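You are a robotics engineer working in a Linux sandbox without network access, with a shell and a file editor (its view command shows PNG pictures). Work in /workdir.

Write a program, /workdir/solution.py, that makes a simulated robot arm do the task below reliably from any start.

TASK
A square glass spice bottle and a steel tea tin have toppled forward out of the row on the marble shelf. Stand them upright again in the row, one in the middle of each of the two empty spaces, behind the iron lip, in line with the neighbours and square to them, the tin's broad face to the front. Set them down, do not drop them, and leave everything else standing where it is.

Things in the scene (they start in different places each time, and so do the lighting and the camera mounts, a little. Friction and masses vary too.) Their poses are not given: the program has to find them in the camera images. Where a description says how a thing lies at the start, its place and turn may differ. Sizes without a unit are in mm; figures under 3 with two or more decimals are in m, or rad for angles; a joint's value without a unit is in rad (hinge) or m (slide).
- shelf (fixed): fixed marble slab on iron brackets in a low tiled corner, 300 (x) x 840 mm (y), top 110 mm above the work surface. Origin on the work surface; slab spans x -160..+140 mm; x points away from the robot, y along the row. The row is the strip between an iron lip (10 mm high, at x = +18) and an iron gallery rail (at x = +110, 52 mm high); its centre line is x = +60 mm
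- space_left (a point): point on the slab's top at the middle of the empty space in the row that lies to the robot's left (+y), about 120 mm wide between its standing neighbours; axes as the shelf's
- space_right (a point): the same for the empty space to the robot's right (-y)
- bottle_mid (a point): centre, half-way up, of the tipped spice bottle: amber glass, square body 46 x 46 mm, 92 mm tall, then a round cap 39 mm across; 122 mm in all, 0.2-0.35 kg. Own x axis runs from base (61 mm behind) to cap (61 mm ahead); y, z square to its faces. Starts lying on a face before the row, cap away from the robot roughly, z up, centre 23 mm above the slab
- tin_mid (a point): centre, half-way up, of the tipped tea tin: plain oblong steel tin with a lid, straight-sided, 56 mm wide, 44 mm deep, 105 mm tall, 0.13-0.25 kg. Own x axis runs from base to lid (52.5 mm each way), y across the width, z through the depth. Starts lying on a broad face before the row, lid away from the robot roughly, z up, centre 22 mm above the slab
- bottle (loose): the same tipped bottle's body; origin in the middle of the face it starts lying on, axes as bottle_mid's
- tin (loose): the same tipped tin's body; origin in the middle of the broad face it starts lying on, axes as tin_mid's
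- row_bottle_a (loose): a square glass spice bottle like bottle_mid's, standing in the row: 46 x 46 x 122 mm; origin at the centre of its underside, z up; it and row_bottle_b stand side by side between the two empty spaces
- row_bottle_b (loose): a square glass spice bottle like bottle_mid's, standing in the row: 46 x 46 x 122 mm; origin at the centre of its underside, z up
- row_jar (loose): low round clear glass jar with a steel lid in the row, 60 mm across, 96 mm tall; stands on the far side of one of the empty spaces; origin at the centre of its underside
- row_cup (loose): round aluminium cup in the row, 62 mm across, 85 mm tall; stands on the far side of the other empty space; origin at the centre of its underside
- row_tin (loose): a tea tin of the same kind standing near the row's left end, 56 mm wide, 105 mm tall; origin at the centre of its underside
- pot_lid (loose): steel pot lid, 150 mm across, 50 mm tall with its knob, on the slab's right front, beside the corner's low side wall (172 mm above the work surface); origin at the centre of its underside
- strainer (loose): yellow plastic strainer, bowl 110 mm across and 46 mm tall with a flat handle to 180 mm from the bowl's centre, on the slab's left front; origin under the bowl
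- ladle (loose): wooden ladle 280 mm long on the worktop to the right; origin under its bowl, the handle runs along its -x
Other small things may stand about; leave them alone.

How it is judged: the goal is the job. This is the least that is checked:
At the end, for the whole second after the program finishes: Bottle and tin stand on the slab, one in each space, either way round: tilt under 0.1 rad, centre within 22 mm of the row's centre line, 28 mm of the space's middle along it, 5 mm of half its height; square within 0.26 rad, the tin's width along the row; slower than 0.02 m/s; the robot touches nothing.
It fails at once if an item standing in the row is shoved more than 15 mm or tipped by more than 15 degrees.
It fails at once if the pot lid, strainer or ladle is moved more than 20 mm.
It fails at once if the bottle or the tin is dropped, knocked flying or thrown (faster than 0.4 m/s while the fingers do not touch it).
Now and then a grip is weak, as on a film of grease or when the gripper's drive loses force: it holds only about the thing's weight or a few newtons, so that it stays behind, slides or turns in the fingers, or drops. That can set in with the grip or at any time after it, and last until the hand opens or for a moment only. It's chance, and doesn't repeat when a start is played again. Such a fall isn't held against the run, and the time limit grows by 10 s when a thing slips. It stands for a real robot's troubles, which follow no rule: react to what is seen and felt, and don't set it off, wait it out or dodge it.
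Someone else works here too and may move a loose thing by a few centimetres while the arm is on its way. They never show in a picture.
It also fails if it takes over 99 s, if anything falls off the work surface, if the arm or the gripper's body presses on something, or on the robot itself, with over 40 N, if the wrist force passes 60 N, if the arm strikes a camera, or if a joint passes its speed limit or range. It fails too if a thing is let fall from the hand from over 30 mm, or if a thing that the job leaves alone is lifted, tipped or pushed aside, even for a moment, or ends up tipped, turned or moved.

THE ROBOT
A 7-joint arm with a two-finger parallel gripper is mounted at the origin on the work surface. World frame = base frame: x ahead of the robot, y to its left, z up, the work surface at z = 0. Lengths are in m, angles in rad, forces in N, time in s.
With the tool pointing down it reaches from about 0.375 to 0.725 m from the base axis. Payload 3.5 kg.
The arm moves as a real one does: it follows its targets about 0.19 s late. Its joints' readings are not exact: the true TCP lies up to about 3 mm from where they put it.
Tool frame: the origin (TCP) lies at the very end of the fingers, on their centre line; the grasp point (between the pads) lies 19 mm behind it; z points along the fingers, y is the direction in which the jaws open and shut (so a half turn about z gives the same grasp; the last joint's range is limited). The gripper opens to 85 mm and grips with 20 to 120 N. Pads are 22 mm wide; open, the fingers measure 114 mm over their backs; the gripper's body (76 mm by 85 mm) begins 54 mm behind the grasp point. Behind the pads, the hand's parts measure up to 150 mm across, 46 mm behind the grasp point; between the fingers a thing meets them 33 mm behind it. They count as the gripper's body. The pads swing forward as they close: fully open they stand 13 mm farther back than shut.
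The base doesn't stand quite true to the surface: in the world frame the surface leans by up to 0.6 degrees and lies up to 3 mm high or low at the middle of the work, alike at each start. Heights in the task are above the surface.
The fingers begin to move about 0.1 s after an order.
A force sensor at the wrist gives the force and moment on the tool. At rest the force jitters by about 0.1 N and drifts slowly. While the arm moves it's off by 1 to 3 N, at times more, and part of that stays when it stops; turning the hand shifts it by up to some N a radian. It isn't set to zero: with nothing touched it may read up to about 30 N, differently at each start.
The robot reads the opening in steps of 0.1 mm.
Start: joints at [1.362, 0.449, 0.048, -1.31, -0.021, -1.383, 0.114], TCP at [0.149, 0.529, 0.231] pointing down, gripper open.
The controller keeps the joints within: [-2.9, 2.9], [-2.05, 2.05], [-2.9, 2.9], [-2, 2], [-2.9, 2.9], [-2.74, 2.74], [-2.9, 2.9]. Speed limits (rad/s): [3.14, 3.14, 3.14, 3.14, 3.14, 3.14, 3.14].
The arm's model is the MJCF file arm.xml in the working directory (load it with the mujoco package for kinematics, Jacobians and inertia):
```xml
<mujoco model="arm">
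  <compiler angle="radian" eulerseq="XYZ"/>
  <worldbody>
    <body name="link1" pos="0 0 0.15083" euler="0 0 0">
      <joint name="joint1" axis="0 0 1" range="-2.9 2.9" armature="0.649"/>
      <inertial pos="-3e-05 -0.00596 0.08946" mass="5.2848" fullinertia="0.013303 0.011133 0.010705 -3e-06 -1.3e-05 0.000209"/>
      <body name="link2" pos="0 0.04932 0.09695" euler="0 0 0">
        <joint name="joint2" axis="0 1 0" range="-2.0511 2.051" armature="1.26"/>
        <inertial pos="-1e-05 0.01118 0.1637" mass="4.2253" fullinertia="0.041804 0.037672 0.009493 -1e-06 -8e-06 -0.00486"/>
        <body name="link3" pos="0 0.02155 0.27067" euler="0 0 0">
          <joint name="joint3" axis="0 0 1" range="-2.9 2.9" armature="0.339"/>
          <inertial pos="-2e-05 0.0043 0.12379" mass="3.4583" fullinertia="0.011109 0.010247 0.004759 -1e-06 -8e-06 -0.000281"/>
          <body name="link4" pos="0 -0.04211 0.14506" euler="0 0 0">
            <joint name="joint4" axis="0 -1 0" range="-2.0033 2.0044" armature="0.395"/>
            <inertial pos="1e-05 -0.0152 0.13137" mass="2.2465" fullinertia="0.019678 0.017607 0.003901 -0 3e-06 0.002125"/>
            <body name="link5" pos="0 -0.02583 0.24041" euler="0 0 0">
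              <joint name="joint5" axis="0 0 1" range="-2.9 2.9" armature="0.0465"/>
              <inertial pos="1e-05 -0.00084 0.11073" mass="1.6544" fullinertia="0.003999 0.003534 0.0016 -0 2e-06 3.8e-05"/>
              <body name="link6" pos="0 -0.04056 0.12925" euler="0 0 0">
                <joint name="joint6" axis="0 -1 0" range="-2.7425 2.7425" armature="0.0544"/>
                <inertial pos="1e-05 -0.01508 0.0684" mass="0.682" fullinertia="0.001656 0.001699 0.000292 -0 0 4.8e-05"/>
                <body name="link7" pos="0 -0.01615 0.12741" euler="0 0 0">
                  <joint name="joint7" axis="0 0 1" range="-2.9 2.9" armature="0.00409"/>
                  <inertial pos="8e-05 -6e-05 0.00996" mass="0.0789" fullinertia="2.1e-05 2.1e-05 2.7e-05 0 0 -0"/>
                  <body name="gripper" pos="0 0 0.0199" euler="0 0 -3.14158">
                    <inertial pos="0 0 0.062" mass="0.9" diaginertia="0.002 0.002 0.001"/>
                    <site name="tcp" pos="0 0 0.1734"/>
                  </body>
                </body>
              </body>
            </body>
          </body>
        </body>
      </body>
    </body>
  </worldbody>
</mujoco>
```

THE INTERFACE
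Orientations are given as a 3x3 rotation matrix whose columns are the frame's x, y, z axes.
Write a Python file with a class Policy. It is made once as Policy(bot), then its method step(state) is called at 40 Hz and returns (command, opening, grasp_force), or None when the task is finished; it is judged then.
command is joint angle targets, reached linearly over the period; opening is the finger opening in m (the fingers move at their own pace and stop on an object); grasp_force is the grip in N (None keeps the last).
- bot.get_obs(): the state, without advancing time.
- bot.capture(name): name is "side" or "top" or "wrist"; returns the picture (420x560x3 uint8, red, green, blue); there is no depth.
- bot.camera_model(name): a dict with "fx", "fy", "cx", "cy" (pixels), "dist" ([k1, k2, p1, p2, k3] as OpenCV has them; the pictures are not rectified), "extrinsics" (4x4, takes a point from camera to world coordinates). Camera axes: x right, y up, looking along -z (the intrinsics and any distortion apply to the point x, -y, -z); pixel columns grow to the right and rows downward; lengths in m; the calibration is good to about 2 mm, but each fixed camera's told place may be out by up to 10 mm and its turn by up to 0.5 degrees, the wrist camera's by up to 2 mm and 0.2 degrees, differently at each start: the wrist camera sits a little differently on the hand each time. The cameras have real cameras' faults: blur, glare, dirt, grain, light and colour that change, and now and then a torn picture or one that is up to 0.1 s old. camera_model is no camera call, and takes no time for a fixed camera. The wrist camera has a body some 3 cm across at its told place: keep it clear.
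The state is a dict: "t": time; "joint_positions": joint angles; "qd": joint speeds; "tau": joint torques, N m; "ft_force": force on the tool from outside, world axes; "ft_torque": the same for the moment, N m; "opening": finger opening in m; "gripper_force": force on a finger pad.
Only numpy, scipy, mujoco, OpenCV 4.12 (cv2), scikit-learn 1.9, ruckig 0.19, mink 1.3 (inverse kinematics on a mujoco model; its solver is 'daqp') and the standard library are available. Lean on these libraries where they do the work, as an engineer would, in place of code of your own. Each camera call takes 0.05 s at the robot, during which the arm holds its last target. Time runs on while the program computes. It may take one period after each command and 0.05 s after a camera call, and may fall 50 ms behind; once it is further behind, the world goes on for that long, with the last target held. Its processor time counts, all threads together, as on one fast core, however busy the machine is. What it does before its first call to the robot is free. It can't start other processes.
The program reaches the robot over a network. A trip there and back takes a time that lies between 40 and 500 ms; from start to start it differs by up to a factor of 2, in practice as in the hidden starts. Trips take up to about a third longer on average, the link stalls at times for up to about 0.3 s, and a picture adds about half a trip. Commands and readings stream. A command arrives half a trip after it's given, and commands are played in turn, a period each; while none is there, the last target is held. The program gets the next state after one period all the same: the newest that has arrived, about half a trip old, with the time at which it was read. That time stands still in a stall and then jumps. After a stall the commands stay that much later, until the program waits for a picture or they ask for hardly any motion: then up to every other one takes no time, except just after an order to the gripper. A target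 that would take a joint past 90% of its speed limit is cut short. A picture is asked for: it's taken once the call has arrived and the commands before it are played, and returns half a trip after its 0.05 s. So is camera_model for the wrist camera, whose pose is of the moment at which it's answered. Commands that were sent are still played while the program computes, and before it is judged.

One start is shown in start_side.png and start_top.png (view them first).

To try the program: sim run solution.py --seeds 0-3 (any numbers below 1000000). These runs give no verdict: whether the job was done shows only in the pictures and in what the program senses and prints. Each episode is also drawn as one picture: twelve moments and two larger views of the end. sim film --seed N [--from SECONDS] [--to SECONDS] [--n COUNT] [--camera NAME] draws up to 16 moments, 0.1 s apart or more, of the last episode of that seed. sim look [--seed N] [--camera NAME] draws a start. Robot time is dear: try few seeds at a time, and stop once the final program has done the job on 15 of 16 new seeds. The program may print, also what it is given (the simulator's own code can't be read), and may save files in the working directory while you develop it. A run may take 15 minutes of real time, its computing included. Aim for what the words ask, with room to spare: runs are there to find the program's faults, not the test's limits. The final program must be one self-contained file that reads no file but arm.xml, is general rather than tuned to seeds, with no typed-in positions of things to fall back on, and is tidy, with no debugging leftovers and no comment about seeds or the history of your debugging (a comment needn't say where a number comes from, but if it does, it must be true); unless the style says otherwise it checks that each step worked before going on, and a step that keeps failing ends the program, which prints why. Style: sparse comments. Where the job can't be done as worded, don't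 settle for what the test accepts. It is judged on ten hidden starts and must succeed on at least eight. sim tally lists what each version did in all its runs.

View /workdir/start_side.png

View /workdir/start_top.png

```bash
cd /workdir; ls -la; cat arm.xml | head -5; sim --help; sim run --help; sim look --help; sim film --help; nproc; python -V
```

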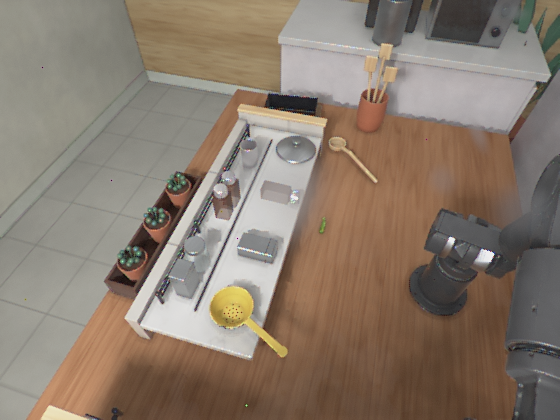

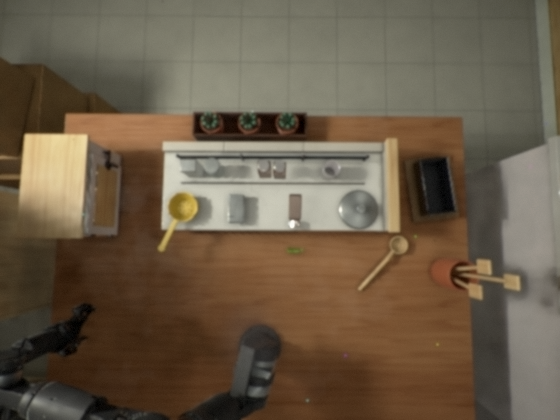

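```text
total 580
drwxr-xr-x  3 agent agent   4096 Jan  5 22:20 .
drwxr-xr-x 23 root  root    4096 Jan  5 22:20 ..
-rw-r--r--  1 agent agent   2422 Jan  1  1970 arm.xml
drwxr-xr-x  2 agent agent   4096 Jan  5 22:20 pics
-rw-r--r--  1 agent agent 314345 Jan  1  1970 start_side.png
-rw-r--r--  1 agent agent 259200 Jan  1  1970 start_top.png
<mujoco model="arm">
  <compiler angle="radian" eulerseq="XYZ"/>
  <worldbody>
    <body name="link1" pos="0 0 0.15083" euler="0 0 0">
      <joint name="joint1" axis="0 0 1" range="-2.9 2.9" armature="0.649"/>
usage: sim [-h] {run,look,film,tally} ...

positional arguments:
  {run,look,film,tally}

options:
  -h, --help            show this help message and exit
usage: sim run [-h] [--seeds SEEDS] [--film] program

positional arguments:
  program

options:
  -h, --help     show this help message and exit
  --seeds SEEDS
  --film
usage: sim look [-h] [--seed SEED] [--camera CAMERA]

options:
  -h, --help       show this help message and exit
  --seed SEED
  --camera CAMERA
usage: sim film [-h] [--seed SEED] [--from START] [--to STOP] [--n N]
                [--camera CAMERA]

options:
  -h, --help       show this help message and exit
  --seed SEED
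  --from START
  --to STOP
  --n N
  --camera CAMERA
4
Python 3.13.15
```

```bash
cd /workdir; python -c "
import cv2
a=cv2.imread('start_side.png')[90:370,110:390];b=cv2.imread('start_top.png')[60:340,140:420]
import numpy as np
cv2.imwrite('z.png',cv2.resize(np.hstack([a,b]),None,fx=3,fy=3,interpolation=cv2.INTER_CUBIC))"; for s in 0 1 2; do sim look --seed $s; done; sim look --seed 1 --camera wrist; ls pics; sim tally
```

View /workdir/z.png

```text
picture: /workdir/pics/look_1.png
picture: /workdir/pics/look_2.png
picture: /workdir/pics/look_3.png
picture: /workdir/pics/look_4.png
look_1.png
look_2.png
look_3.png
look_4.png
no runs yet
```

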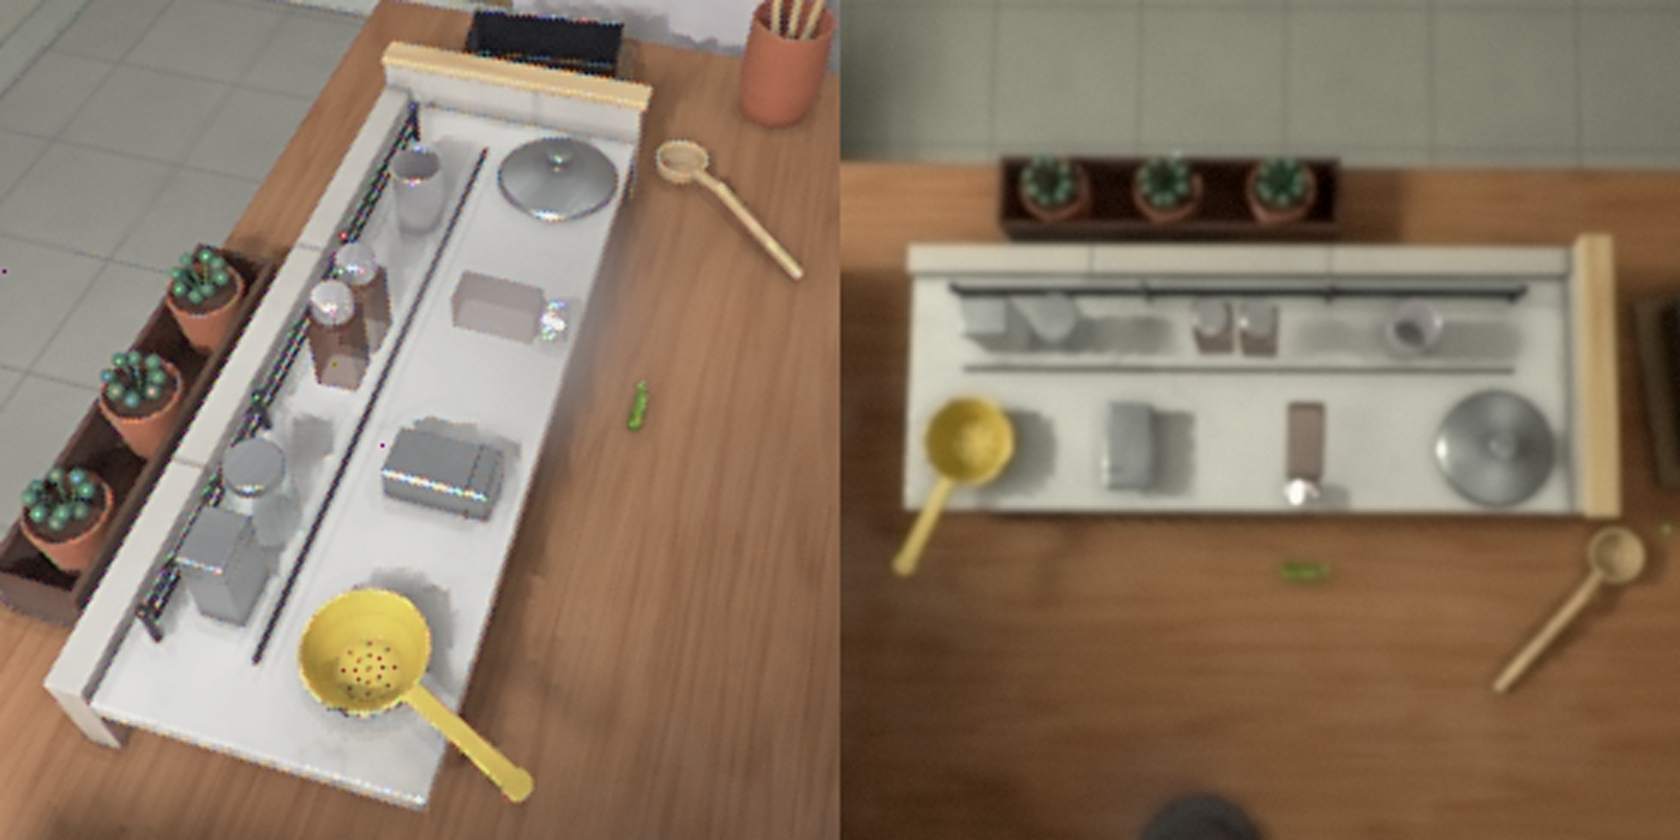

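View /workdir/pics/look_1.png

View /workdir/pics/look_2.png

View /workdir/pics/look_3.png

View /workdir/pics/look_4.png

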